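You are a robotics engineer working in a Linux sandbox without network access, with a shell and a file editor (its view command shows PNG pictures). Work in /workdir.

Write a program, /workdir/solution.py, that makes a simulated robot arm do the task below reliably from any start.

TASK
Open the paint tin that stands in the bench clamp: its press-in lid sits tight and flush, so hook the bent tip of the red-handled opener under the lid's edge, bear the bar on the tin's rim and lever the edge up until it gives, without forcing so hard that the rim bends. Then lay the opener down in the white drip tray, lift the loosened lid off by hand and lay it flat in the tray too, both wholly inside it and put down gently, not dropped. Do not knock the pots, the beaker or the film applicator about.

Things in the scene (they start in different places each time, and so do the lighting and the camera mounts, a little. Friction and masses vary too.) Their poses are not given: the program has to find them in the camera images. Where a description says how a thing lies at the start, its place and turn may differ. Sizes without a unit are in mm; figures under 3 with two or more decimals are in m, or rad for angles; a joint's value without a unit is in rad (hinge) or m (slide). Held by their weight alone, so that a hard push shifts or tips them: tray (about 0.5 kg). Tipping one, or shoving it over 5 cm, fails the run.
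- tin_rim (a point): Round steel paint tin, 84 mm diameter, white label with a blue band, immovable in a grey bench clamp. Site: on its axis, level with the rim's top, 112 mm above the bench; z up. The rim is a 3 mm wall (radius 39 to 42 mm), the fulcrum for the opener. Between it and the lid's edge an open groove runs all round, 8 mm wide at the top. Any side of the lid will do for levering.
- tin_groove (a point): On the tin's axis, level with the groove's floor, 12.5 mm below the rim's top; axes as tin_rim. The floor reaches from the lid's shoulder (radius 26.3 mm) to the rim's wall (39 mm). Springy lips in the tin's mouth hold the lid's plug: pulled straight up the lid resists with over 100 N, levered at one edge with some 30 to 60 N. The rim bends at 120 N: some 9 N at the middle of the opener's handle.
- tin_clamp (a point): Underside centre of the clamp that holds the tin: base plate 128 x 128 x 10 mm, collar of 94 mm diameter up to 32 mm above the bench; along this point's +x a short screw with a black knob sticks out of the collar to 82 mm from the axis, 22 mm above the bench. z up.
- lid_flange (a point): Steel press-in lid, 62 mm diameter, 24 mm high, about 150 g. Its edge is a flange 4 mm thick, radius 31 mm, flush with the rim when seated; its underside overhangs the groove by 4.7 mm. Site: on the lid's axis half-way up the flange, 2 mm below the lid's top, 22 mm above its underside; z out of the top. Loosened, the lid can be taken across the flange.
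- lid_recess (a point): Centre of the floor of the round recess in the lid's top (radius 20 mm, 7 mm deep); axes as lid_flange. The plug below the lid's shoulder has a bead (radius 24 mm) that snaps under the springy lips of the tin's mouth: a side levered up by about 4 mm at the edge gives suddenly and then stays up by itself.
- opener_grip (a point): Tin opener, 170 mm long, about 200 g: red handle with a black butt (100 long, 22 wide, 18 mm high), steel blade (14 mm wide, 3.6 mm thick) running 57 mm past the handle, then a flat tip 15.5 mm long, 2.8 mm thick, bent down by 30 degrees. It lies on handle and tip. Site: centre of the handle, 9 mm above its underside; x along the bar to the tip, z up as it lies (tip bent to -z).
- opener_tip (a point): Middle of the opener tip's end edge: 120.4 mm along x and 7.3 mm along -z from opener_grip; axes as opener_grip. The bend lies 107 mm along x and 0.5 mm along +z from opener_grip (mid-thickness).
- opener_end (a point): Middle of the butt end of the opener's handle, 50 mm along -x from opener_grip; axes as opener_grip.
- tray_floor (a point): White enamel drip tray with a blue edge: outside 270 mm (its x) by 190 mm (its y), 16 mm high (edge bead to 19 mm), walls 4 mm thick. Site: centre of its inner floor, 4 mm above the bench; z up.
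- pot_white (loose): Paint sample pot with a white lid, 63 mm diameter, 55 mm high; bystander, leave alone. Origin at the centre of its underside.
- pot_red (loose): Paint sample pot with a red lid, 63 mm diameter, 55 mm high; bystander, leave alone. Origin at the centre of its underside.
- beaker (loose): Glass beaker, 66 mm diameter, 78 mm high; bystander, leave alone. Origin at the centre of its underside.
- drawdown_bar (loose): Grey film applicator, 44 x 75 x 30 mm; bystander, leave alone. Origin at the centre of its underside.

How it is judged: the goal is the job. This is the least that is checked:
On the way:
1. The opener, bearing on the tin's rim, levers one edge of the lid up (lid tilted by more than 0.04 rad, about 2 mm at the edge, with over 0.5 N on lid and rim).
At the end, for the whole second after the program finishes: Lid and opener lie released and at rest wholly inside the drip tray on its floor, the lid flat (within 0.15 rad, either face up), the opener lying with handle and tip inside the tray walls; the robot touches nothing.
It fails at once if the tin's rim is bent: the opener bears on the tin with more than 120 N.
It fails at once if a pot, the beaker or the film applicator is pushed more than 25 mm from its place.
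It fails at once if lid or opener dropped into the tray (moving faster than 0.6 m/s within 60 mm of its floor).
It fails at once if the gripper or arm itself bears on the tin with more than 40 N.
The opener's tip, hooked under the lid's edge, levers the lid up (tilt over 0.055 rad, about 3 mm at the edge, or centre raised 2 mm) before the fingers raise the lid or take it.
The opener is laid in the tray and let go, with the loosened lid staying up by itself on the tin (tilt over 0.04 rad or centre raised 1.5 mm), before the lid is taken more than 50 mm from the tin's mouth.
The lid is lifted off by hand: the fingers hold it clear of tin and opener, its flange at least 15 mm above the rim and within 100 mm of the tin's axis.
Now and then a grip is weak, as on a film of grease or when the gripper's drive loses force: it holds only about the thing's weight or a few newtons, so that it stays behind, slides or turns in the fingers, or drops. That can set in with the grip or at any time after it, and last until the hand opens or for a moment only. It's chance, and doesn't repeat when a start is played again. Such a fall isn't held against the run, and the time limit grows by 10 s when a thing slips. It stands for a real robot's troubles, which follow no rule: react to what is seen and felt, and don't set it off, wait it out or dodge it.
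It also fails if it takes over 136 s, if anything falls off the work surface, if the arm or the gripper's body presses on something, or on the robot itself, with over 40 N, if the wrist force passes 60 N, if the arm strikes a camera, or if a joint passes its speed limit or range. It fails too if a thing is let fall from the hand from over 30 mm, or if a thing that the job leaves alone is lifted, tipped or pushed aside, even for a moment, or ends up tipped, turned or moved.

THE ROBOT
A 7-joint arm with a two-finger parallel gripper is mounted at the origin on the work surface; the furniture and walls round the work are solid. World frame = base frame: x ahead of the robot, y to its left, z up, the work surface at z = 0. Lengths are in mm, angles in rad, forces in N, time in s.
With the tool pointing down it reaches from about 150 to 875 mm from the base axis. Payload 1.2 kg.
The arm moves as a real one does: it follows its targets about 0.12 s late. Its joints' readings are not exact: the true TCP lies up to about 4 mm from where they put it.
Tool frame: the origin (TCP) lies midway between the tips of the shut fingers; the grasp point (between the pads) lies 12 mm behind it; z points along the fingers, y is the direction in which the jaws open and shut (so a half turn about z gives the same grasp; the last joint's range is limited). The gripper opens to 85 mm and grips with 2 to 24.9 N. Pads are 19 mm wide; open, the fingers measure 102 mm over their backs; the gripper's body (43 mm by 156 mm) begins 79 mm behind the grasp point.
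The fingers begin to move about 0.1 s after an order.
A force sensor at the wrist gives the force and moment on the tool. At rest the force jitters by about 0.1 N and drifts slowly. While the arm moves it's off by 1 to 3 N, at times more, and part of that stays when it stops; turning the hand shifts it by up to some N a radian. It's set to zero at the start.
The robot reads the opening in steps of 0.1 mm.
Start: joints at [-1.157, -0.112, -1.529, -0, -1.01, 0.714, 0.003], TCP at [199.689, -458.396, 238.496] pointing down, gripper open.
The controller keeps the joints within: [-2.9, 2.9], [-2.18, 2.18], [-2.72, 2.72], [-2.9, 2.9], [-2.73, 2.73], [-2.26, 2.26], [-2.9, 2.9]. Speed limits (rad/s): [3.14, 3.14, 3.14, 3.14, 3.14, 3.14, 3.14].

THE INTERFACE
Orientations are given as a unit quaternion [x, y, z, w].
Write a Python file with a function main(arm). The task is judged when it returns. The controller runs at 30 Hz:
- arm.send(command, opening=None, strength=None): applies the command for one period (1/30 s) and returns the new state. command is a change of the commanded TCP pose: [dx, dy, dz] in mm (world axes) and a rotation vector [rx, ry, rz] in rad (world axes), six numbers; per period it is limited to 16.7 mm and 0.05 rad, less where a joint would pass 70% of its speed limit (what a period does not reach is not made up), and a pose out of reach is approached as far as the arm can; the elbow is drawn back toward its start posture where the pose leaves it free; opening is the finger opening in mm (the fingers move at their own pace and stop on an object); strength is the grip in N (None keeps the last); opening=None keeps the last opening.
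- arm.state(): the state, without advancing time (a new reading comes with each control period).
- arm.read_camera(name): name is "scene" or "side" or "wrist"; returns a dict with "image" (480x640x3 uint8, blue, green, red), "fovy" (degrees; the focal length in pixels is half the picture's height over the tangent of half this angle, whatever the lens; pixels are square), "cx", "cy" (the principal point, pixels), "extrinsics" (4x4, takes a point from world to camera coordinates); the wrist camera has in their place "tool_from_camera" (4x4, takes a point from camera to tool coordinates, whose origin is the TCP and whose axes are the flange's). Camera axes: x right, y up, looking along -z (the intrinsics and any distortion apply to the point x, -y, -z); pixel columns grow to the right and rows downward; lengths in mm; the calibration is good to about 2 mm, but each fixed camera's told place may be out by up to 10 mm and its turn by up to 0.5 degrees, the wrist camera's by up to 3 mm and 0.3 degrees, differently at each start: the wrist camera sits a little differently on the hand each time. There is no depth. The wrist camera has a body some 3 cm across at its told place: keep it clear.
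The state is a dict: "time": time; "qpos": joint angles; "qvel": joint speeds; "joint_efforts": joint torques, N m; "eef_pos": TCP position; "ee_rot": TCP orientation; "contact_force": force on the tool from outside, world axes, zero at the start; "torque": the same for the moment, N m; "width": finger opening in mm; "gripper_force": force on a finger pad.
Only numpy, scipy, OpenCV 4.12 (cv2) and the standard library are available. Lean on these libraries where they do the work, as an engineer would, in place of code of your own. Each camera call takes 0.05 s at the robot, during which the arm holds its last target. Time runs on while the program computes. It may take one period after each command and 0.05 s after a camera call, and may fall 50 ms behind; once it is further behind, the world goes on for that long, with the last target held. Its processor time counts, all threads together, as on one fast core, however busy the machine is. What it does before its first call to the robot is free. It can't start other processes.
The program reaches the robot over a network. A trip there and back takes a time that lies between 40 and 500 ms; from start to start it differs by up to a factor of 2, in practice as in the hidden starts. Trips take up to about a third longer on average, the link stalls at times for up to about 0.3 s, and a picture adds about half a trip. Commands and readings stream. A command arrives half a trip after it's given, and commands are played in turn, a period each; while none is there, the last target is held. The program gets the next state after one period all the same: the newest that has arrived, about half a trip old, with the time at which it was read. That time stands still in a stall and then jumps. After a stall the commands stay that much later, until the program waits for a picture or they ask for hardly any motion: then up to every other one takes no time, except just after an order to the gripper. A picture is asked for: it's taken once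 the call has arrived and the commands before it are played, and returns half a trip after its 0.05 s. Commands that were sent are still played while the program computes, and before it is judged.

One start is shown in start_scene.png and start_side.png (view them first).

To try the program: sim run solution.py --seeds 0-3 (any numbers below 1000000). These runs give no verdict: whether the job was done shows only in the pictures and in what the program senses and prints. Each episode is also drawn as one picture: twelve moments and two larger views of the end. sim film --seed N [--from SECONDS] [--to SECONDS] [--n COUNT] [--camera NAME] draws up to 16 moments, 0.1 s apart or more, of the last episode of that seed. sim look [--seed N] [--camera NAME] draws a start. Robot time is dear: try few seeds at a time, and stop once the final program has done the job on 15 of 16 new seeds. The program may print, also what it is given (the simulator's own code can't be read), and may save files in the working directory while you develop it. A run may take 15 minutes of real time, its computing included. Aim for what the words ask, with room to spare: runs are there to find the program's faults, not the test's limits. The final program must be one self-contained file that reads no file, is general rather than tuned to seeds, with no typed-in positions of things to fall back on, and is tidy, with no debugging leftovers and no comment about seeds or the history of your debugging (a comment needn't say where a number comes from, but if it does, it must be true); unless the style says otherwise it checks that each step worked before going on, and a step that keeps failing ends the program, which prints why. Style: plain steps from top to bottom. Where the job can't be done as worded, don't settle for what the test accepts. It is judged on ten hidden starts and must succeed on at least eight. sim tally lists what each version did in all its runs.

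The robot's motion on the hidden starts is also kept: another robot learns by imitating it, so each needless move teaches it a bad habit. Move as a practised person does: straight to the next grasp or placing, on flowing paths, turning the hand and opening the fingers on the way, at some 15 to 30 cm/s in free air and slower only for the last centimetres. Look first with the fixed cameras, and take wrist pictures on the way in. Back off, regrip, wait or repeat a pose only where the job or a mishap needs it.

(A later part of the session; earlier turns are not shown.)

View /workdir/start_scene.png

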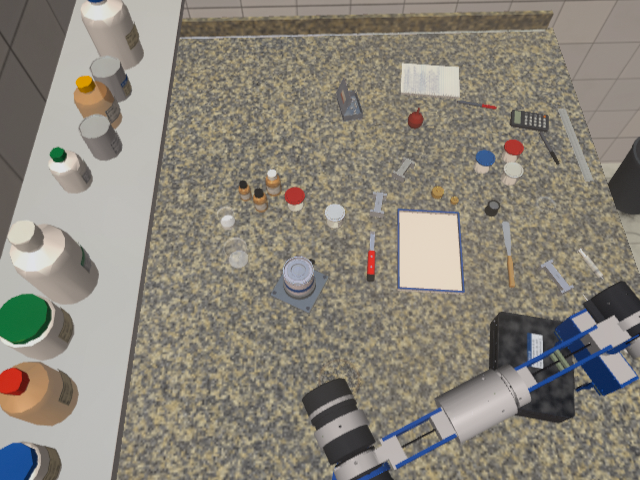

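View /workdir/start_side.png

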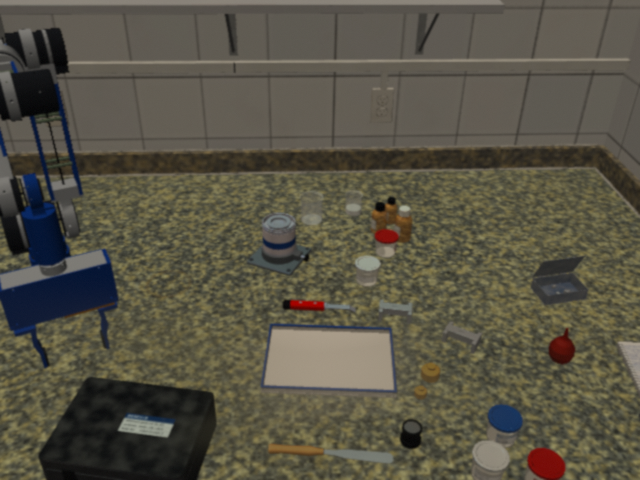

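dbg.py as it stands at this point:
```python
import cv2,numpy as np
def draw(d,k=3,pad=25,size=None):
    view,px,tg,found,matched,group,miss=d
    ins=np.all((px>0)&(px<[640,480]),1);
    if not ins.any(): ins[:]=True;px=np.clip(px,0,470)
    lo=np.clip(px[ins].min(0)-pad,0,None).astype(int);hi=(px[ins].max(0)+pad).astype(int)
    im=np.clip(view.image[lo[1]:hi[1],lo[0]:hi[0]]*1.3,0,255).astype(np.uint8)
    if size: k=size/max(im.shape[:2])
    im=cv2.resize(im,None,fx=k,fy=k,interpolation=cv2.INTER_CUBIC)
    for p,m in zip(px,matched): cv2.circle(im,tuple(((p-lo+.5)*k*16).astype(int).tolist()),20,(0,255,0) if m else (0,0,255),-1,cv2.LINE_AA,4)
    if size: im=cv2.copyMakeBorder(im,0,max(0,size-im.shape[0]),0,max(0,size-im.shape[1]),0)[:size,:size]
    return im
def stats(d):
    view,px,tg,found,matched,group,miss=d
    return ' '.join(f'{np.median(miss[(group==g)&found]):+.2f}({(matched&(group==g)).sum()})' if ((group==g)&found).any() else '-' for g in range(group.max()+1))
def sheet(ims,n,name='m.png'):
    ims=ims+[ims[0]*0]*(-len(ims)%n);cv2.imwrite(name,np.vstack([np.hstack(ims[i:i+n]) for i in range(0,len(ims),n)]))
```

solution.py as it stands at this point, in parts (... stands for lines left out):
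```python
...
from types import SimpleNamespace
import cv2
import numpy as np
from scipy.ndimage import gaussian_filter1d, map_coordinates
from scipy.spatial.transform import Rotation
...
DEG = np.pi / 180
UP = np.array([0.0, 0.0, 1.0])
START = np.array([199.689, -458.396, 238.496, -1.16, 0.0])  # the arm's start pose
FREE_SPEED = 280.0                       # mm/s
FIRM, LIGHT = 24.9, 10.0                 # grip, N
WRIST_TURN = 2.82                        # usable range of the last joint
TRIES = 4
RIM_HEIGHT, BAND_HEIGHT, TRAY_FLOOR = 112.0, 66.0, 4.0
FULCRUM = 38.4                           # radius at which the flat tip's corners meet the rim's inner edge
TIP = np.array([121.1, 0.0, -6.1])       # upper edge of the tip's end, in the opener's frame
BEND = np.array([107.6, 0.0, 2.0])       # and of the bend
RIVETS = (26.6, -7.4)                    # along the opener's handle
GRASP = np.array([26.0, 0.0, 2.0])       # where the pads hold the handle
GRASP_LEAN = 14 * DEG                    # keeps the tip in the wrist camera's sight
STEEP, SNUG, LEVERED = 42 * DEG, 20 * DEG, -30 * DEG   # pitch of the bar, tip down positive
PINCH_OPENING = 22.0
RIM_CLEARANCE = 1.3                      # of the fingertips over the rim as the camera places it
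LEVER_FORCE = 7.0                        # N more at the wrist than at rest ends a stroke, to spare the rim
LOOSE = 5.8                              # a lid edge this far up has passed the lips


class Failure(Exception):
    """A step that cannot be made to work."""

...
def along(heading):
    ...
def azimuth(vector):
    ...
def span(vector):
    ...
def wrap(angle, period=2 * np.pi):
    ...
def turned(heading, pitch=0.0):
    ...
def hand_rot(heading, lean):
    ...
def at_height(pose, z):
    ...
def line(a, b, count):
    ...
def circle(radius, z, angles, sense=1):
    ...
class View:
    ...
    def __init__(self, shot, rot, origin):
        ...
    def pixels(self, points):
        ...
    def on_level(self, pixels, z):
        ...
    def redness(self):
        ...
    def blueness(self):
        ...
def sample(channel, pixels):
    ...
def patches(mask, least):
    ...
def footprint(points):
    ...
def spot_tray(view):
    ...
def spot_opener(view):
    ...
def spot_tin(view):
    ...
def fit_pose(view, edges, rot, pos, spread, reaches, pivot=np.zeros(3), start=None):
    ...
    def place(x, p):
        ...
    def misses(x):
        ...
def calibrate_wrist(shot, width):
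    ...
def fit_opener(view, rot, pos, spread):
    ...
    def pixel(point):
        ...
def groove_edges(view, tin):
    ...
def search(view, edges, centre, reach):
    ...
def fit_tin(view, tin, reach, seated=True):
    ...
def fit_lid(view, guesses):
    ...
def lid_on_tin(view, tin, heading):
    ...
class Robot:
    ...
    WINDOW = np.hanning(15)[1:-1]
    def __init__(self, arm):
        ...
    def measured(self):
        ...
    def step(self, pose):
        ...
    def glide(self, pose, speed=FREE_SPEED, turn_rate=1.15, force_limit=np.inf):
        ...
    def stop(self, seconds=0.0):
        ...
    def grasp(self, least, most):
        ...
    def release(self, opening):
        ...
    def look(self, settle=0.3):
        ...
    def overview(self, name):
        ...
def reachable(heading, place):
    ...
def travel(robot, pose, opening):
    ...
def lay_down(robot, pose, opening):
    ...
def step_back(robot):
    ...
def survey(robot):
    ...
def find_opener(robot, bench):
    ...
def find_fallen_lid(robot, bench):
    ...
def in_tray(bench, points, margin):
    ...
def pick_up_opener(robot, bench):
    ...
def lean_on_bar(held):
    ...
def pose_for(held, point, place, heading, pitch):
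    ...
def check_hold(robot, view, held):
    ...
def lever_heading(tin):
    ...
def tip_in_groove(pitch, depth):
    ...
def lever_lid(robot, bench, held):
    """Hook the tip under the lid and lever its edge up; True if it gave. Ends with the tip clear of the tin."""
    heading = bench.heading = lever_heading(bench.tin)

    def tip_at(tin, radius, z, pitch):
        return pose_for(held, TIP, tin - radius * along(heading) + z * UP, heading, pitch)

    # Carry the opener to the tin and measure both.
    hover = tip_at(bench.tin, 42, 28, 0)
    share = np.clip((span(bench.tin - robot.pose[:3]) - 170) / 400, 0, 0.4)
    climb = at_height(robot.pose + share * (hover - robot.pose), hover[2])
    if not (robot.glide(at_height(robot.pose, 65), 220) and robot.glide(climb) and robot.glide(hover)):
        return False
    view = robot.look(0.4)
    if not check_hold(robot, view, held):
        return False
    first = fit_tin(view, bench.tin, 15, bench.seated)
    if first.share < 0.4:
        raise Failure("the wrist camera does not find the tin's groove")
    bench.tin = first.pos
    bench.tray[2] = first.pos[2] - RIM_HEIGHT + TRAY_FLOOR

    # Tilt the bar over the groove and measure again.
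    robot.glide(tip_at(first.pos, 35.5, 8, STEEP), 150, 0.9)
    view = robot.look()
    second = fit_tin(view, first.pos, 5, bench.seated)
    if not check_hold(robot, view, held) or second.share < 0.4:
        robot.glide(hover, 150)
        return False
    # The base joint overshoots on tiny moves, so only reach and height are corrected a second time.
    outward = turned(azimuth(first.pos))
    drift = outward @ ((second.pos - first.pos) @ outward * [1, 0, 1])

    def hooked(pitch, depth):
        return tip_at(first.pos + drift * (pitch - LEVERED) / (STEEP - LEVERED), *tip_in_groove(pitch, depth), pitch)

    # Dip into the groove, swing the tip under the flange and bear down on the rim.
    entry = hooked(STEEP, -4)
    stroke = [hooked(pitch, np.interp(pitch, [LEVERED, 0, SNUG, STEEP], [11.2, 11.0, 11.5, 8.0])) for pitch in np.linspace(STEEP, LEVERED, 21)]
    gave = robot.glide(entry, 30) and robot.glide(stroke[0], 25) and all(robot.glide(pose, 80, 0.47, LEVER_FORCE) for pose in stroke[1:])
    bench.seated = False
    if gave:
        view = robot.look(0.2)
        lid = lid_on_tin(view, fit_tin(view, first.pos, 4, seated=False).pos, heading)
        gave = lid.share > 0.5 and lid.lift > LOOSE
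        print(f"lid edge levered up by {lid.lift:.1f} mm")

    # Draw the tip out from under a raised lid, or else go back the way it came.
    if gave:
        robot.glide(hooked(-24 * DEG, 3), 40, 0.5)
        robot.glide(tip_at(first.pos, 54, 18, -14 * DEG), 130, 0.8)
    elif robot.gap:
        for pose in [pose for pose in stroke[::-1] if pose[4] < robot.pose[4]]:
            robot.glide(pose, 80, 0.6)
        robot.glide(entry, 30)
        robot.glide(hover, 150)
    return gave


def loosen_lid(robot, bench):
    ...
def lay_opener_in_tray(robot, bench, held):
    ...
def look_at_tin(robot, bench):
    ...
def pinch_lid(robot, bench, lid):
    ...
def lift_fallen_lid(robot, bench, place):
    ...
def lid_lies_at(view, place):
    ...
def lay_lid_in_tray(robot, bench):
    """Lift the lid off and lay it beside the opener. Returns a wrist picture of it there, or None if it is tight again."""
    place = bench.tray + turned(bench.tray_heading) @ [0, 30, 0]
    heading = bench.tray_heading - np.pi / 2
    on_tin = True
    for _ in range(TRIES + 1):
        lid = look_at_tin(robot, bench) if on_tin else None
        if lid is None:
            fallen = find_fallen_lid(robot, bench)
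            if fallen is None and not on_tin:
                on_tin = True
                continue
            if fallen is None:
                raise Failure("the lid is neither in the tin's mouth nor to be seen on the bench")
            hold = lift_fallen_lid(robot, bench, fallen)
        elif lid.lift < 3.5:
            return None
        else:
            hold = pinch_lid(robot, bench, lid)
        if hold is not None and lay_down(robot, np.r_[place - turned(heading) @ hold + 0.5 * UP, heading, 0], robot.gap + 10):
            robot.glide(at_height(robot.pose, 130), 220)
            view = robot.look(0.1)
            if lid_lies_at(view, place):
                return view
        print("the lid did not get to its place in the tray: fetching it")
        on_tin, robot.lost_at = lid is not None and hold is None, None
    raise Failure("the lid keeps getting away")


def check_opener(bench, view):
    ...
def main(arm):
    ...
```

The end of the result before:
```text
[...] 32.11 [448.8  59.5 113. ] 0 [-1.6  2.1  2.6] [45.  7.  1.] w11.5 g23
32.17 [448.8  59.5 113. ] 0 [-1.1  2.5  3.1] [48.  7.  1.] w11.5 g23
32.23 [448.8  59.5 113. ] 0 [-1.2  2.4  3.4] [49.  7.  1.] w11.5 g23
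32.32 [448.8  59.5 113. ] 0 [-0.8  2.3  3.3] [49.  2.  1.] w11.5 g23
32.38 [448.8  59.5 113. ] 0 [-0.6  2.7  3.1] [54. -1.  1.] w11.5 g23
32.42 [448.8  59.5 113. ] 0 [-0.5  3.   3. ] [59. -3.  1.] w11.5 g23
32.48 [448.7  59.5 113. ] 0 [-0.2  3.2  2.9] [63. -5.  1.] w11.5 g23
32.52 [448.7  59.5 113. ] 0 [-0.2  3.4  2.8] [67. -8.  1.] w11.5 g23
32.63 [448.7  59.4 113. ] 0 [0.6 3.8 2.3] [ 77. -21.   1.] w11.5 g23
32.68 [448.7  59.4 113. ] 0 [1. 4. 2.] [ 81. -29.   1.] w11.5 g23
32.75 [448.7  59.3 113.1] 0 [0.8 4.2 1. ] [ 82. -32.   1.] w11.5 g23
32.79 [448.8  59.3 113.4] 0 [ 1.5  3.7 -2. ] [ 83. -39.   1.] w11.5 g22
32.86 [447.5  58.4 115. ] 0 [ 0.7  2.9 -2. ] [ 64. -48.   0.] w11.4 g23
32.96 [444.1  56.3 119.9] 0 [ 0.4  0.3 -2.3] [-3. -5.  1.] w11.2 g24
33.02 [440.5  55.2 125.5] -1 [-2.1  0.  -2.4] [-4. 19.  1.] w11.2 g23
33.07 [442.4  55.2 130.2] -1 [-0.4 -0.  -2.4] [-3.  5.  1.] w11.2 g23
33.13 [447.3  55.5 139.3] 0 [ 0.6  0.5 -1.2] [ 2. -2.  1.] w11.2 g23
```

```bash
cd /workdir; cat > t11.py <<'E'
import pickle,sys,numpy as np
np.set_printoptions(precision=1,suppress=True,linewidth=200)
for run in map(int,sys.argv[1:]):
  log,pics,D=pickle.load(open(f'data/run{run}.pkl','rb'))
  S=[l[0] for l in log]
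  ks=[k for k in range(1,len(S)) if 8<S[k]['width']<14 and S[k]['gripper_force']>15 and not(S[k-1]['gripper_force']>15) and S[k]['eef_pos'][2]>100]
  for k in ks:
    f0=S[k-25]['contact_force'][2]
    print(run,f"t {S[k]['time']:.1f} z {S[k]['eef_pos'][2]:.1f} touch {S[k-5]['contact_force'][2]-f0:.1f} after {S[k+6]['contact_force'][2]-f0:.1f} pull {min(s['contact_force'][2] for s in S[k:k+35])-f0:.1f} w",np.array([s['width'] for s in S[k+3:k+110:8]]))
E
python3 t11.py 9 10 11 12 13 14 15 16 17 18 19
```

```text
9 t 24.1 z 111.7 touch 0.1 after 1.0 pull -1.8 w [11.7 11.7 11.7 11.7 11.6 11.6 11.6 11.6 11.6 11.6 12.2 12.2 12.2 12.4]
11 t 23.2 z 111.3 touch -0.3 after 0.4 pull -3.4 w [11.9 11.9 11.9 11.9 11.7 11.7 11.7 11.7 11.7 11.6 12.1 12.1 12.2 21.7]
12 t 23.5 z 111.4 touch -0.2 after 0.6 pull -2.8 w [11.7 11.7 11.7 11.7 11.7 11.7 11.7 11.7 11.7 11.7 12.2 12.2 12.3 21.7]
13 t 22.8 z 112.0 touch 0.2 after 0.9 pull -3.0 w [11.6 11.6 11.6 11.5 11.5 11.5 11.5 11.5 11.5 12.1 12.1 12.2 19.2 21.7]
14 t 25.8 z 111.4 touch 0.2 after -0.5 pull -0.5 w [12.2 11.5 11.5 11.5 11.5 11.5 11.5 11.5 11.5 11.5 11.5 12.1 12.1 12.2]
15 t 26.8 z 111.2 touch -0.4 after 0.9 pull -0.8 w [11.7 12.4 12.4 12.5 11.7 11.7 11.7 11.7 11.7 11.7 11.7 12.  11.9 12.2]
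15 t 27.9 z 111.2 touch -0.7 after -3.3 pull -3.9 w [11.9 11.7 11.7 11.7 11.7 11.7 11.7 11.7 12.2 12.1 12.2 20.  21.8]
16 t 23.2 z 111.4 touch -1.0 after 0.5 pull -3.7 w [11.7 11.7 11.7 11.7 11.7 11.7 11.7 11.7 11.7 12.2 12.2 12.2 20.9 21.8]
17 t 23.4 z 111.0 touch -0.5 after -0.0 pull -3.5 w [11.7 11.7 11.7 11.6 11.6 11.6 11.6 11.6 11.6 11.6 12.1 12.1 12.2 21.7]
18 t 23.0 z 112.5 touch -0.0 after 2.8 pull -2.8 w [10.5 10.5 10.5 10.3  0.5  1.9 30.6 69.5 84.5 84.6 84.6 84.6 84.6 84.6]
18 t 32.0 z 113.1 touch 1.0 after 3.4 pull -3.2 w [11.5 11.5 11.5 11.4 11.2 11.2 11.2 11.2 11.7 12.3 13.7 21.  21.5 21.5]
19 t 46.8 z 112.6 touch -0.0 after 0.9 pull -2.0 w [11.7 11.7 11.7 11.7 11.6 11.6 11.6 11.6 11.6 11.6 12.2 12.2 12.2 21.7]
```

```bash
cd /workdir; cat > t12.py <<'E'
import dev
from dev import *
from dbg import *
import pickle,sys,time,io,contextlib
np.set_printoptions(precision=1,suppress=True,linewidth=200)
dev._A[0]=SimpleNamespace(state=lambda:{'time':0})
ims=[]
for run in map(int,sys.argv[1:]):
  log,pics,D=pickle.load(open(f'data/run{run}.pkl','rb'));out=[]
  with contextlib.redirect_stdout(io.StringIO()):
    r,o=calibrate_wrist(pics[1][1],pics[1][2]['width'])
    tin=spot_tin(Robot(SimpleNamespace(read_camera=lambda n:pics[0][1])).overview('scene'))
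    hand=hand_rot(0,GRASP_LEAN);rot=hand.T;pos=np.array([0,0,-8])-rot@GRASP
    for i in (2,3,4):
      s=pics[i][2];R=Rotation.from_quat(s['ee_rot']).as_matrix();h=azimuth(R[:,1])-np.pi/2
      v=View(pics[i][1],R@r,R@o+s['eef_pos'])
      f=fit_opener(v,R@rot,R@pos+s['eef_pos'],[2, 1, 0.7, 0.01, 0.04, 0.02])
      t=fit_tin(v,tin,22 if i==2 else 5,i<4)
      if i>2: ims.append(draw(DBG[-1],size=450,pad=15))
      if i==2: tin=t.pos
      out.append(f"| {t.share:.2f} tin {(t.pos-tin)@turned(h)} tip {(f.rot@TIP+f.pos-t.pos)@turned(h)}")
      if i<4: rot,pos=R.T@f.rot,R.T@(f.pos-s['eef_pos'])
  print(run,*out)
sheet(ims[-8:],4)
E
python3 t12.py 5 6 8 11 13 14 15 17 12 16 18 19
```

View /workdir/m.png

```text
5 | 0.93 tin [0. 0. 0.] tip [-41.4   0.1  27.7] | 0.99 tin [-0.7  2.5  0.2] tip [-34.   -4.2   7.9] | 0.94 tin [-0.6  1.4  0.7] tip [-28.   -2.6   3.4]
6 | 0.92 tin [0. 0. 0.] tip [-43.1   1.5  29.9] | 1.00 tin [-0.8  2.9  0.5] tip [-34.6  -4.9   6.5] | 0.95 tin [-0.1  1.3  1.3] tip [-27.9  -1.8   3.2]
8 | 0.92 tin [0. 0. 0.] tip [-44.6   3.6  27.5] | 1.00 tin [-0.8  4.1  0.1] tip [-33.6  -4.6   8. ] | 0.92 tin [-0.2  1.5  0.4] tip [-28.3  -2.5   3.4]
11 | 0.90 tin [0. 0. 0.] tip [-43.4   0.2  28.4] | 1.00 tin [-0.9  3.3  0. ] tip [-34.3  -4.    8. ] | 0.90 tin [-0.1  0.6  0.8] tip [-28.4  -2.5   3.3]
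13 | 0.91 tin [0. 0. 0.] tip [-42.3   1.8  29.2] | 1.00 tin [-0.4  1.6  0.9] tip [-34.6  -4.1   6.2] | 0.94 tin [-0.  1.  1.] tip [-28.1  -3.2   3.3]
14 | 0.90 tin [0. 0. 0.] tip [-45.    3.5  29.9] | 1.00 tin [-0.7  1.1  0.7] tip [-34.3  -3.6   6.1] | 0.99 tin [-1.3  1.1  1.2] tip [-27.1  -1.3   2.6]
15 | 0.91 tin [0. 0. 0.] tip [-44.5  -1.2  28.1] | 0.97 tin [-1.3  1.3  1.1] tip [-33.6  -3.    6.3] | 0.91 tin [-0.1  2.8  1.1] tip [-28.9  -1.1   3.3]
17 | 0.92 tin [0. 0. 0.] tip [-44.5   3.6  28.9] | 0.99 tin [-0.3  3.1  0.4] tip [-35.2  -4.8   7. ] | 0.91 tin [-0.1  1.1  1.1] tip [-28.1  -2.5   3.5]
12 | 0.91 tin [0. 0. 0.] tip [-45.1   0.3  29.5] | 1.00 tin [-0.5  0.1  0.7] tip [-33.6   0.3   6.8] | 0.97 tin [-0.6 -0.4 -0.1] tip [-27.5  -0.1   2.6]
16 | 0.90 tin [0. 0. 0.] tip [-43.5   1.6  27.9] | 0.97 tin [-2.7  1.1  1. ] tip [-34.1  -0.7   6.1] | 0.86 tin [ 0.4 -0.3  0.4] tip [-29.5  -0.3   3.9]
18 | 0.90 tin [0. 0. 0.] tip [-43.8   3.2  28.4] | 0.70 tin [-2.5  0.9  1.4] tip [-33.   -0.2   6.7] | 0.75 tin [-0.7 -0.5  0.8] tip [-29.9   1.3   3.5]
19 | 1.00 tin [0. 0. 0.] tip [-47.8   0.1  29.2] | 0.99 tin [-2.1  0.3  1.1] tip [-33.7   0.1   6.6] | 0.68 tin [-0.7 -1.8 -1.1] tip [-24.    4.1 -13.2]
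```

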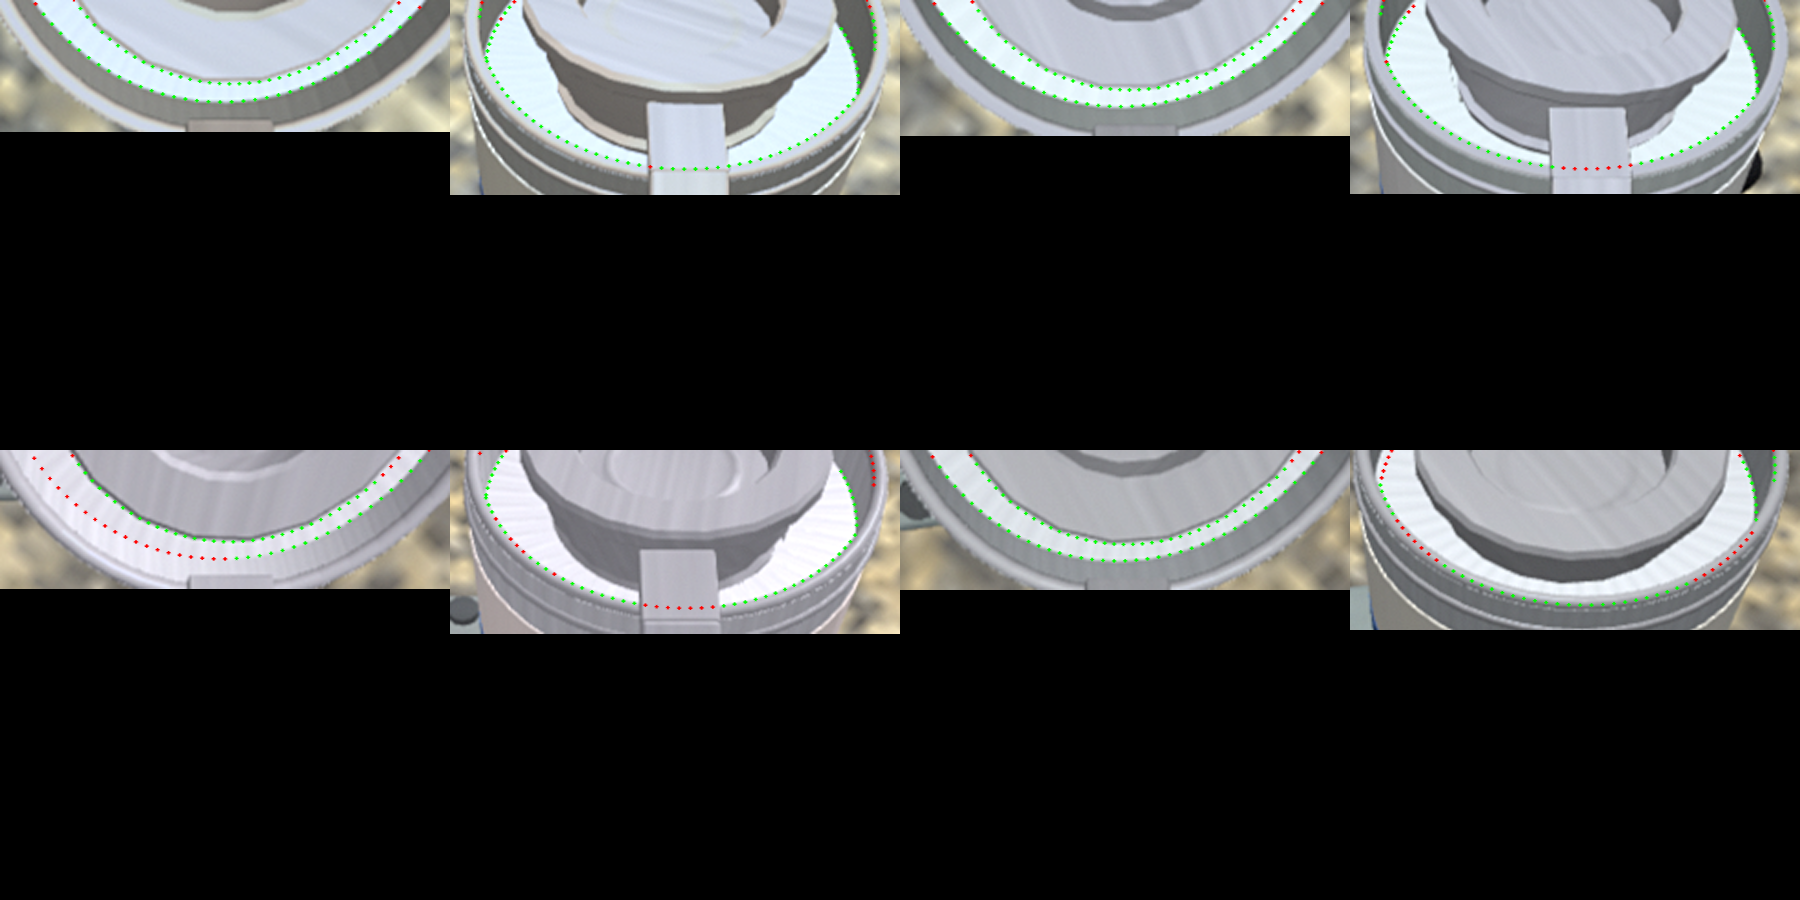

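```bash
cd /workdir; cat > t13.py <<'E'
import pickle,sys,numpy as np
from scipy.spatial.transform import Rotation
from scipy.ndimage import median_filter
from solution import turned,azimuth
np.set_printoptions(precision=1,suppress=True,linewidth=200)
for run in map(int,sys.argv[1:]):
  log,pics,D=pickle.load(open(f'data/run{run}.pkl','rb'))
  a,b=pics[3][2],pics[4][2];S=[l[0] for l in log if a['time']<l[0]['time']<b['time']]+[b]
  R=Rotation.from_quat([s['ee_rot'] for s in S]).as_matrix();h=azimuth(R[0][:,1])-np.pi/2;lean=np.degrees(np.arcsin(-R[:,2,0]))
  F=median_filter((np.array([s['contact_force'] for s in S])-a['contact_force'])@turned(h),(5,1));n=np.linalg.norm(F,axis=1)
  ks=[np.argmin(abs(lean-x)) for x in (-25,-15,-5,5,15,25,32,38,43)]
  print(run,f'peak {n.max():.1f} at {lean[n.argmax()]:.0f}','Fx',F[ks,0],'Fz',F[ks,2])
E
python3 t13.py 5 6 8 11 13 14 15 17 12 16 18
```

```text
5 peak 2.8 at 35 Fx [0.9 1.3 1.3 1.3 1.7 2.  1.5 1.2 1.2] Fz [0.5 0.7 0.7 0.9 0.9 1.1 1.5 2.4 2.4]
6 peak 6.0 at 44 Fx [ 0.3  0.7  0.5  1.4  1.1  1.1  1.  -0.5 -1.6] Fz [0.4 0.6 2.  1.8 2.6 2.9 3.3 4.9 5.8]
8 peak 3.8 at 44 Fx [ 0.2  0.8  1.4  1.5  1.1  1.6  1.2 -0.1 -0.1] Fz [0.5 0.7 1.2 1.2 1.7 2.  3.1 3.7 3.8]
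11 peak 4.0 at 30 Fx [ 0.8  0.8  1.3  1.6  1.4  1.9  1.  -0.3 -0.3] Fz [0.3 0.8 1.6 1.3 1.8 2.4 3.7 3.9 3.9]
13 peak 4.4 at 44 Fx [ 0.1  0.9  0.5  1.3  1.4  1.7  1.1  0.4 -0.4] Fz [-0.2  0.1  0.8  0.6  0.9  2.1  2.5  3.7  4.3]
14 peak 4.7 at 36 Fx [ 0.1  0.2  0.9  1.1  1.1  1.3 -0.3 -1.2 -1. ] Fz [ 0.4 -0.   1.5  1.6  2.3  3.2  4.3  4.5  4.5]
15 peak 3.9 at 35 Fx [ 0.2 -0.2  0.1  0.6  0.5  0.  -0.8 -1.  -1. ] Fz [0.5 0.3 1.  1.7 2.  2.9 3.7 3.3 3.3]
17 peak 4.5 at 42 Fx [0.6 1.3 1.4 1.7 1.6 1.9 1.6 0.7 0.3] Fz [0.3 1.  1.2 1.3 1.7 2.4 2.9 4.2 4.4]
12 peak 5.0 at 41 Fx [-0.2  0.5  0.9  0.4  1.   1.  -0.   0.6  0.7] Fz [-0.1  0.3  1.8  1.7  2.   3.7  4.4  4.7  4.3]
16 peak 3.4 at 39 Fx [ 0.7  0.5  0.5  0.9  1.   0.1 -0.1 -0.1  0.1] Fz [-0.2  0.4  0.7  0.5  1.3  2.4  2.8  2.9  3.3]
18 peak 4.0 at 31 Fx [ 0.9  1.2  1.1  1.4  0.9  0.7 -0.1  0.1  0.1] Fz [0.8 0.9 1.5 2.1 2.1 3.7 4.  3.9 3.6]
```

```bash
cd /workdir; python3 - <<'E'
s=open('solution.py').read()
s=s.replace("RIM_CLEARANCE = 1.3                      # of the fingertips over the rim as the camera places it","RIM_CLEARANCE = 0.4                      # fingertips this far over the rim, as the camera places it, just touch it")
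s=s.replace("LEVER_FORCE = 7.0 ","LEVER_FORCE = 8.0 ")
s=s.replace("[11.2, 11.0, 11.5, 8.0]","[12.3, 11.6, 11.5, 8.0]")
s=s.replace('''    gave = robot.glide(entry, 30) and robot.glide(stroke[0], 25) and all(robot.glide(pose, 80, 0.47, LEVER_FORCE) for pose in stroke[1:])
    bench.seated = False
    if gave:
''','''    if robot.glide(entry, 30) and robot.glide(stroke[0], 25):
        for pose in stroke[1:]:
            if not robot.glide(pose, 80, 0.47, LEVER_FORCE):
                break
    bench.seated = gave = False
    if robot.gap and robot.pose[4] > hooked(-20 * DEG, 0)[4]:
''')
s=s.replace('''        on_tin, robot.lost_at = lid is not None and hold is None, None
''','''        on_tin = lid is not None and (hold is None or bool(robot.lost_at) and span(robot.lost_at[0] - bench.tin) < 60)
        robot.lost_at = None
''')
open('solution.py','w').write(s)
E
cat > weak.py <<'E'

_MODE=open('/workdir/mode.txt').read().split()
_send=_Arm.send
def _weak(s,c,opening=None,strength=None):
    st=s.a.state();R=Rotation.from_quat(st['ee_rot']).as_matrix();lean=np.degrees(np.arcsin(-R[2,0]));z=st['eef_pos'][2]
    d=s.__dict__;npic=len(s.pics);when,how=_MODE[0],_MODE[1]
    if 't0' not in d and eval(when): d['t0']=st['time'];print('  ** induced at',round(st['time'],1))
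    if 't0' in d and not d.get('over'):
        if how=='drop':
            if st['time']<d['t0']+0.5: opening=d.setdefault('w',st['width']+9)
            else: d['over']=1
        else:
            if opening or st['time']>d['t0']+float(_MODE[2]): d['over']=1
            else: strength=float(how)
    return _send(s,c,opening=opening,strength=strength)
_Arm.send=_weak
E
echo "npic==4and(lean>-20) 2 99" > mode.txt; python3 mk.py weak.py; sim run dev.py --seeds 162 | grep -vE "calibrate|fit_opener"
```

```text
seed 162: ran (36.44 s, 0.1 s of it while the program computed)
  peaks (forces smoothed over 0.04 s; joint_speed as a share of its limit): {'wrist_N': 3.99, 'joint_speed': 0.59}
  printed:
    <string>:1: SyntaxWarning: invalid decimal literal
    <string>:1: SyntaxWarning: invalid decimal literal
    <string>:1: SyntaxWarning: invalid decimal literal
    <string>:1: SyntaxWarning: invalid decimal literal
    <string>:1: SyntaxWarning: invalid decimal literal
    <string>:1: SyntaxWarning: invalid decimal literal
    <string>:1: SyntaxWarning: invalid decimal literal
    <string>:1: SyntaxWarning: invalid decimal literal
    <string>:1: SyntaxWarning: invalid decimal literal
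    <string>:1: SyntaxWarning: invalid decimal literal
    <string>:1: SyntaxWarning: invalid decimal literal
    <string>:1: SyntaxWarning: invalid decimal literal
    <string>:1: SyntaxWarning: invalid decimal literal
    <string>:1: SyntaxWarning: invalid decimal literal
    <string>:1: SyntaxWarning: invalid decimal literal
    <string>:1: SyntaxWarning: invalid decimal literal
    <string>:1: SyntaxWarning: invalid decimal literal
    <string>:1: SyntaxWarning: invalid decimal literal
    <string>:1: SyntaxWarning: invalid decimal literal
    <string>:1: SyntaxWarning: invalid decimal literal
    <string>:1: SyntaxWarning: invalid decimal literal
    <string>:1: SyntaxWarning: invalid decimal literal
    <string>:1: SyntaxWarning: invalid decimal literal
    <string>:1: SyntaxWarning: invalid decimal literal
    <string>:1: SyntaxWarning: invalid decimal literal
    <string>:1: SyntaxWarning: invalid decimal literal
    <string>:1: SyntaxWarning: invalid decimal literal
    <string>:1: SyntaxWarning: invalid decimal literal
    <string>:1: SyntaxWarning: invalid decimal literal
    <string>:1: SyntaxWarning: invalid decimal literal
    <string>:1: SyntaxWarning: invalid decimal literal
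    <string>:1: SyntaxWarning: invalid decimal literal
    <string>:1: SyntaxWarning: invalid decimal literal
    <string>:1: SyntaxWarning: invalid decimal literal
    <string>:1: SyntaxWarning: invalid decimal literal
    <string>:1: SyntaxWarning: invalid decimal literal
    <string>:1: SyntaxWarning: invalid decimal literal
    <string>:1: SyntaxWarning: invalid decimal literal
    <string>:1: SyntaxWarning: invalid decimal literal
    <string>:1: SyntaxWarning: invalid decimal literal
    <string>:1: SyntaxWarning: invalid decimal literal
    <string>:1: SyntaxWarning: invalid decimal literal
    <string>:1: SyntaxWarning: invalid decimal literal
    <string>:1: SyntaxWarning: invalid decimal literal
    <string>:1: SyntaxWarning: invalid decimal literal
    <string>:1: SyntaxWarning: invalid decimal literal
    <string>:1: SyntaxWarning: invalid decimal literal
    <string>:1: SyntaxWarning: invalid decimal literal
    <string>:1: SyntaxWarning: invalid decimal literal
    <string>:1: SyntaxWarning: invalid decimal literal
    <string>:1: SyntaxWarning: invalid decimal literal
    <string>:1: SyntaxWarning: invalid decimal literal
    <string>:1: SyntaxWarning: invalid decimal literal
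    <string>:1: SyntaxWarning: invalid decimal literal
    <string>:1: SyntaxWarning: invalid decimal literal
    <string>:1: SyntaxWarning: invalid decimal literal
    <string>:1: SyntaxWarning: invalid decimal literal
    <string>:1: SyntaxWarning: invalid decimal literal
    <string>:1: SyntaxWarning: invalid decimal literal
    <string>:1: SyntaxWarning: invalid decimal literal
    <string>:1: SyntaxWarning: invalid decimal literal
    <string>:1: SyntaxWarning: invalid decimal literal
    <string>:1: SyntaxWarning: invalid decimal literal
    <string>:1: SyntaxWarning: invalid decimal literal
    <string>:1: SyntaxWarning: invalid decimal literal
    <string>:1: SyntaxWarning: invalid decimal literal
    <string>:1: SyntaxWarning: invalid decimal literal
    <string>:1: SyntaxWarning: invalid decimal literal
    <string>:1: SyntaxWarning: invalid decimal literal
    <string>:1: SyntaxWarning: invalid decimal literal
    <string>:1: SyntaxWarning: invalid decimal literal
    <string>:1: SyntaxWarning: invalid decimal literal
    <string>:1: SyntaxWarning: invalid decimal literal
    <string>:1: SyntaxWarning: invalid decimal literal
    <string>:1: SyntaxWarning: invalid decimal literal
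    <string>:1: SyntaxWarning: invalid decimal literal
    <string>:1: SyntaxWarning: invalid decimal literal
    <string>:1: SyntaxWarning: invalid decimal literal
    <string>:1: SyntaxWarning: invalid decimal literal
    <string>:1: SyntaxWarning: invalid decimal literal
    <string>:1: SyntaxWarning: invalid decimal literal
    <string>:1: SyntaxWarning: invalid decimal literal
    <string>:1: SyntaxWarning: invalid decimal literal
    <string>:1: SyntaxWarning: invalid decimal literal
    <string>:1: SyntaxWarning: invalid decimal literal
    <string>:1: SyntaxWarning: invalid decimal literal
    <string>:1: SyntaxWarning: invalid decimal literal
    <string>:1: SyntaxWarning: invalid decimal literal
    <string>:1: SyntaxWarning: invalid decimal literal
    <string>:1: SyntaxWarning: invalid decimal literal
    <string>:1: SyntaxWarning: invalid decimal literal
    <string>:1: SyntaxWarning: invalid decimal literal
    <string>:1: SyntaxWarning: invalid decimal literal
    <string>:1: SyntaxWarning: invalid decimal literal
    <string>:1: SyntaxWarning: invalid decimal literal
    <string>:1: SyntaxWarning: invalid decimal literal
    <string>:1: SyntaxWarning: invalid decimal literal
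    <string>:1: SyntaxWarning: invalid decimal literal
    <string>:1: SyntaxWarning: invalid decimal literal
    <string>:1: SyntaxWarning: invalid decimal literal
    <string>:1: SyntaxWarning: invalid decimal literal
    <string>:1: SyntaxWarning: invalid decimal literal
    <string>:1: SyntaxWarning: invalid decimal literal
    <string>:1: SyntaxWarning: invalid decimal literal
    <string>:1: SyntaxWarning: invalid decimal literal
    <string>:1: SyntaxWarning: invalid decimal literal
    <string>:1: SyntaxWarning: invalid decimal literal
    <string>:1: SyntaxWarning: invalid decimal literal
    <string>:1: SyntaxWarning: invalid decimal literal
    <string>:1: SyntaxWarning: invalid decimal literal
    <string>:1: SyntaxWarning: invalid decimal literal
    <string>:1: SyntaxWarning: invalid decimal literal
    <string>:1: SyntaxWarning: invalid decimal literal
    <string>:1: SyntaxWarning: invalid decimal literal
    <string>:1: SyntaxWarning: invalid decimal literal
    <string>:1: SyntaxWarning: invalid decimal literal
    <string>:1: SyntaxWarning: invalid decimal literal
    <string>:1: SyntaxWarning: invalid decimal literal
    <string>:1: SyntaxWarning: invalid decimal literal
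    <string>:1: SyntaxWarning: invalid decimal literal
    <string>:1: SyntaxWarning: invalid decimal literal
    <string>:1: SyntaxWarning: invalid decimal literal
    <string>:1: SyntaxWarning: invalid decimal literal
    <string>:1: SyntaxWarning: invalid decimal literal
    <string>:1: SyntaxWarning: invalid decimal literal
    <string>:1: SyntaxWarning: invalid decimal literal
    <string>:1: SyntaxWarning: invalid decimal literal
    <string>:1: SyntaxWarning: invalid decimal literal
    <string>:1: SyntaxWarning: invalid decimal literal
    <string>:1: SyntaxWarning: invalid decimal literal
    <string>:1: SyntaxWarning: invalid decimal literal
    <string>:1: SyntaxWarning: invalid decimal literal
    <string>:1: SyntaxWarning: invalid decimal literal
    <string>:1: SyntaxWarning: invalid decimal literal
    <string>:1: SyntaxWarning: invalid decimal literal
    <string>:1: SyntaxWarning: invalid decimal literal
    <string>:1: SyntaxWarning: invalid decimal literal
    <string>:1: SyntaxWarning: invalid decimal literal
    <string>:1: SyntaxWarning: invalid decimal literal
    <string>:1: SyntaxWarning: invalid decimal literal
    <string>:1: SyntaxWarning: invalid decimal literal
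    <string>:1: SyntaxWarning: invalid decimal literal
    <string>:1: SyntaxWarning: invalid decimal literal
    <string>:1: SyntaxWarning: invalid decimal literal
    <string>:1: SyntaxWarning: invalid decimal literal
    <string>:1: SyntaxWarning: invalid decimal literal
    <string>:1: SyntaxWarning: invalid decimal literal
    <string>:1: SyntaxWarning: invalid decimal literal
    <string>:1: SyntaxWarning: invalid decimal literal
    <string>:1: SyntaxWarning: invalid decimal literal
    <string>:1: SyntaxWarning: invalid decimal literal
    <string>:1: SyntaxWarning: invalid decimal literal
    <string>:1: SyntaxWarning: invalid decimal literal
    <string>:1: SyntaxWarning: invalid decimal literal
    <string>:1: SyntaxWarning: invalid decimal literal
    <string>:1: SyntaxWarning: invalid decimal literal
    <string>:1: SyntaxWarning: invalid decimal literal
    <string>:1: SyntaxWarning: invalid decimal literal
    <string>:1: SyntaxWarning: invalid decimal literal
    <string>:1: SyntaxWarning: invalid decimal literal
    <string>:1: SyntaxWarning: invalid decimal literal
    <string>:1: SyntaxWarning: invalid decimal literal
    <string>:1: SyntaxWarning: invalid decimal literal
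    <string>:1: SyntaxWarning: invalid decimal literal
    <string>:1: SyntaxWarning: invalid decimal literal
    <string>:1: SyntaxWarning: invalid decimal literal
    <string>:1: SyntaxWarning: invalid decimal literal
    <string>:1: SyntaxWarning: invalid decimal literal
    <string>:1: SyntaxWarning: invalid decimal literal
    <string>:1: SyntaxWarning: invalid decimal literal
    <string>:1: SyntaxWarning: invalid decimal literal
    <string>:1: SyntaxWarning: invalid decimal literal
    <string>:1: SyntaxWarning: invalid decimal literal
    <string>:1: SyntaxWarning: invalid decimal literal
    <string>:1: SyntaxWarning: invalid decimal literal
    <string>:1: SyntaxWarning: invalid decimal literal
    <string>:1: SyntaxWarning: invalid decimal literal
    <string>:1: SyntaxWarning: invalid decimal literal
    <string>:1: SyntaxWarning: invalid decimal literal
    <string>:1: SyntaxWarning: invalid decimal literal
    <string>:1: SyntaxWarning: invalid decimal literal
    <string>:1: SyntaxWarning: invalid decimal literal
    <string>:1: SyntaxWarning: invalid decimal literal
    <string>:1: SyntaxWarning: invalid decimal literal
    <string>:1: SyntaxWarning: invalid decimal literal
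    <string>:1: SyntaxWarning: invalid decimal literal
    <string>:1: SyntaxWarning: invalid decimal literal
    <string>:1: SyntaxWarning: invalid decimal literal
    <string>:1: SyntaxWarning: invalid decimal literal
    <string>:1: SyntaxWarning: invalid decimal literal
    <string>:1: SyntaxWarning: invalid decimal literal
    <string>:1: SyntaxWarning: invalid decimal literal
    <string>:1: SyntaxWarning: invalid decimal literal
    <string>:1: SyntaxWarning: invalid decimal literal
    <string>:1: SyntaxWarning: invalid decimal literal
    <string>:1: SyntaxWarning: invalid decimal literal
    <string>:1: SyntaxWarning: invalid decimal literal
    <string>:1: SyntaxWarning: invalid decimal literal
    <string>:1: SyntaxWarning: invalid decimal literal
    <string>:1: SyntaxWarning: invalid decimal literal
    <string>:1: SyntaxWarning: invalid decimal literal
    <string>:1: SyntaxWarning: invalid decimal literal
    <string>:1: SyntaxWarning: invalid decimal literal
    <string>:1: SyntaxWarning: invalid decimal literal
    <string>:1: SyntaxWarning: invalid decimal literal
    <string>:1: SyntaxWarning: invalid decimal literal
    <string>:1: SyntaxWarning: invalid decimal literal
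    <string>:1: SyntaxWarning: invalid decimal literal
    <string>:1: SyntaxWarning: invalid decimal literal
    <string>:1: SyntaxWarning: invalid decimal literal
    <string>:1: SyntaxWarning: invalid decimal literal
    <string>:1: SyntaxWarning: invalid decimal literal
    <string>:1: SyntaxWarning: invalid decimal literal
    <string>:1: SyntaxWarning: invalid decimal literal
    <string>:1: SyntaxWarning: invalid decimal literal
    <string>:1: SyntaxWarning: invalid decimal literal
    <string>:1: SyntaxWarning: invalid decimal literal
    <string>:1: SyntaxWarning: invalid decimal literal
    <string>:1: SyntaxWarning: invalid decimal literal
    <string>:1: SyntaxWarning: invalid decimal literal
    <string>:1: SyntaxWarning: invalid decimal literal
    <string>:1: SyntaxWarning: invalid decimal literal
    <string>:1: SyntaxWarning: invalid decimal literal
    <string>:1: SyntaxWarning: invalid decimal literal
    <string>:1: SyntaxWarning: invalid decimal literal
    <string>:1: SyntaxWarning: invalid decimal literal
    <string>:1: SyntaxWarning: invalid decimal literal
    <string>:1: SyntaxWarning: invalid decimal literal
    <string>:1: SyntaxWarning: invalid decimal literal
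    <string>:1: SyntaxWarning: invalid decimal literal
    <string>:1: SyntaxWarning: invalid decimal literal
    <string>:1: SyntaxWarning: invalid decimal literal
    <string>:1: SyntaxWarning: invalid decimal literal
    <string>:1: SyntaxWarning: invalid decimal literal
    <string>:1: SyntaxWarning: invalid decimal literal
    <string>:1: SyntaxWarning: invalid decimal literal
    <string>:1: SyntaxWarning: invalid decimal literal
    <string>:1: SyntaxWarning: invalid decimal literal
    <string>:1: SyntaxWarning: invalid decimal literal
    <string>:1: SyntaxWarning: invalid decimal literal
    <string>:1: SyntaxWarning: invalid decimal literal
    <string>:1: SyntaxWarning: invalid decimal literal
    <string>:1: SyntaxWarning: invalid decimal literal
    <string>:1: SyntaxWarning: invalid decimal literal
    <string>:1: SyntaxWarning: invalid decimal literal
    <string>:1: SyntaxWarning: invalid decimal literal
    <string>:1: SyntaxWarning: invalid decimal literal
    <string>:1: SyntaxWarning: invalid decimal literal
    <string>:1: SyntaxWarning: invalid decimal literal
    <string>:1: SyntaxWarning: invalid decimal literal
    <string>:1: SyntaxWarning: invalid decimal literal
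    <string>:1: SyntaxWarning: invalid decimal literal
    <string>:1: SyntaxWarning: invalid decimal literal
    <string>:1: SyntaxWarning: invalid decimal literal
    <string>:1: SyntaxWarning: invalid decimal literal
    <string>:1: SyntaxWarning: invalid decimal literal
    <string>:1: SyntaxWarning: invalid decimal literal
    <string>:1: SyntaxWarning: invalid decimal literal
    <string>:1: SyntaxWarning: invalid decimal literal
    <string>:1: SyntaxWarning: invalid decimal literal
    <string>:1: SyntaxWarning: invalid decimal literal
    <string>:1: SyntaxWarning: invalid decimal literal
    <string>:1: SyntaxWarning: invalid decimal literal
    <string>:1: SyntaxWarning: invalid decimal literal
    <string>:1: SyntaxWarning: invalid decimal literal
    <string>:1: SyntaxWarning: invalid decimal literal
    <string>:1: SyntaxWarning: invalid decimal literal
    <string>:1: SyntaxWarning: invalid decimal literal
    <string>:1: SyntaxWarning: invalid decimal literal
    <string>:1: SyntaxWarning: invalid decimal literal
    <string>:1: SyntaxWarning: invalid decimal literal
    <string>:1: SyntaxWarning: invalid decimal literal
    <string>:1: SyntaxWarning: invalid decimal literal
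    <string>:1: SyntaxWarning: invalid decimal literal
    <string>:1: SyntaxWarning: invalid decimal literal
    <string>:1: SyntaxWarning: invalid decimal literal
    <string>:1: SyntaxWarning: invalid decimal literal
    <string>:1: SyntaxWarning: invalid decimal literal
    <string>:1: SyntaxWarning: invalid decimal literal
    <string>:1: SyntaxWarning: invalid decimal literal
    <string>:1: SyntaxWarning: invalid decimal literal
    <string>:1: SyntaxWarning: invalid decimal literal
    <string>:1: SyntaxWarning: invalid decimal literal
    <string>:1: SyntaxWarning: invalid decimal literal
    <string>:1: SyntaxWarning: invalid decimal literal
    <string>:1: SyntaxWarning: invalid decimal literal
    <string>:1: SyntaxWarning: invalid decimal literal
    <string>:1: SyntaxWarning: invalid decimal literal
    <string>:1: SyntaxWarning: invalid decimal literal
    <string>:1: SyntaxWarning: invalid decimal literal
    <string>:1: SyntaxWarning: invalid decimal literal
    <string>:1: SyntaxWarning: invalid decimal literal
    <string>:1: SyntaxWarning: invalid decimal literal
    <string>:1: SyntaxWarning: invalid decimal literal
    <string>:1: SyntaxWarning: invalid decimal literal
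    <string>:1: SyntaxWarning: invalid decimal literal
    <string>:1: SyntaxWarning: invalid decimal literal
    <string>:1: SyntaxWarning: invalid decimal literal
    <string>:1: SyntaxWarning: invalid decimal literal
    <string>:1: SyntaxWarning: invalid decimal literal
    <string>:1: SyntaxWarning: invalid decimal literal
    <string>:1: SyntaxWarning: invalid decimal literal
    <string>:1: SyntaxWarning: invalid decimal literal
    <string>:1: SyntaxWarning: invalid decimal literal
    <string>:1: SyntaxWarning: invalid decimal literal
    <string>:1: SyntaxWarning: invalid decimal literal
    <string>:1: SyntaxWarning: invalid decimal literal
    <string>:1: SyntaxWarning: invalid decimal literal
    <string>:1: SyntaxWarning: invalid decimal literal
    <string>:1: SyntaxWarning: invalid decimal literal
    <string>:1: SyntaxWarning: invalid decimal literal
    <string>:1: SyntaxWarning: invalid decimal literal
    <string>:1: SyntaxWarning: invalid decimal literal
    <string>:1: SyntaxWarning: invalid decimal literal
    <string>:1: SyntaxWarning: invalid decimal literal
    <string>:1: SyntaxWarning: invalid decimal literal
    <string>:1: SyntaxWarning: invalid decimal literal
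    <string>:1: SyntaxWarning: invalid decimal literal
    <string>:1: SyntaxWarning: invalid decimal literal
    <string>:1: SyntaxWarning: invalid decimal literal
    <string>:1: SyntaxWarning: invalid decimal literal
    <string>:1: SyntaxWarning: invalid decimal literal
    <string>:1: SyntaxWarning: invalid decimal literal
    <string>:1: SyntaxWarning: invalid decimal literal
    <string>:1: SyntaxWarning: invalid decimal literal
    <string>:1: SyntaxWarning: invalid decimal literal
    <string>:1: SyntaxWarning: invalid decimal literal
    <string>:1: SyntaxWarning: invalid decimal literal
    <string>:1: SyntaxWarning: invalid decimal literal
    <string>:1: SyntaxWarning: invalid decimal literal
    <string>:1: SyntaxWarning: invalid decimal literal
    <string>:1: SyntaxWarning: invalid decimal literal
    <string>:1: SyntaxWarning: invalid decimal literal
      [5.8] pick_up_opener home [617.72  42.25   3.27  -1.19   0.24] shift [ 4.72 -0.07 -0.33] q [ 0.23  0.28 -1.62 -0.26 -0.74  0.47  1.5 ]
      [9.2] check_hold True lean 14.0 pads [27.75  0.07  3.07]
      [9.2] fit_tin 0.90 [ 1.84 -3.14 -0.58] r 469.2 z 111.1
      [11.2] fit_tin 0.70 [-2.63 -0.53  1.38] r 466.6 z 112.5
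      [11.3] check_hold True lean 13.6 pads [27.71  0.1   3.26]
      ** induced at 12.9
      [15.7] fit_tin 0.91 [-0.15 -0.63  1.14] r 469.1 z 112.2
      [15.7] lid_on_tin 0.65 lift 1.0 [ 0.34 -0.68 -0.3 ] [ 0.02 -0.04  1.  ]
    lid edge levered up by 1.0 mm
    the opener slipped or the lid did not give: taking a fresh grip
    stopped: the opener does not lie flat and right side up
    saved run 20
seed 162 drawn, picture: /workdir/pics/film_24_162.png
1 run
```

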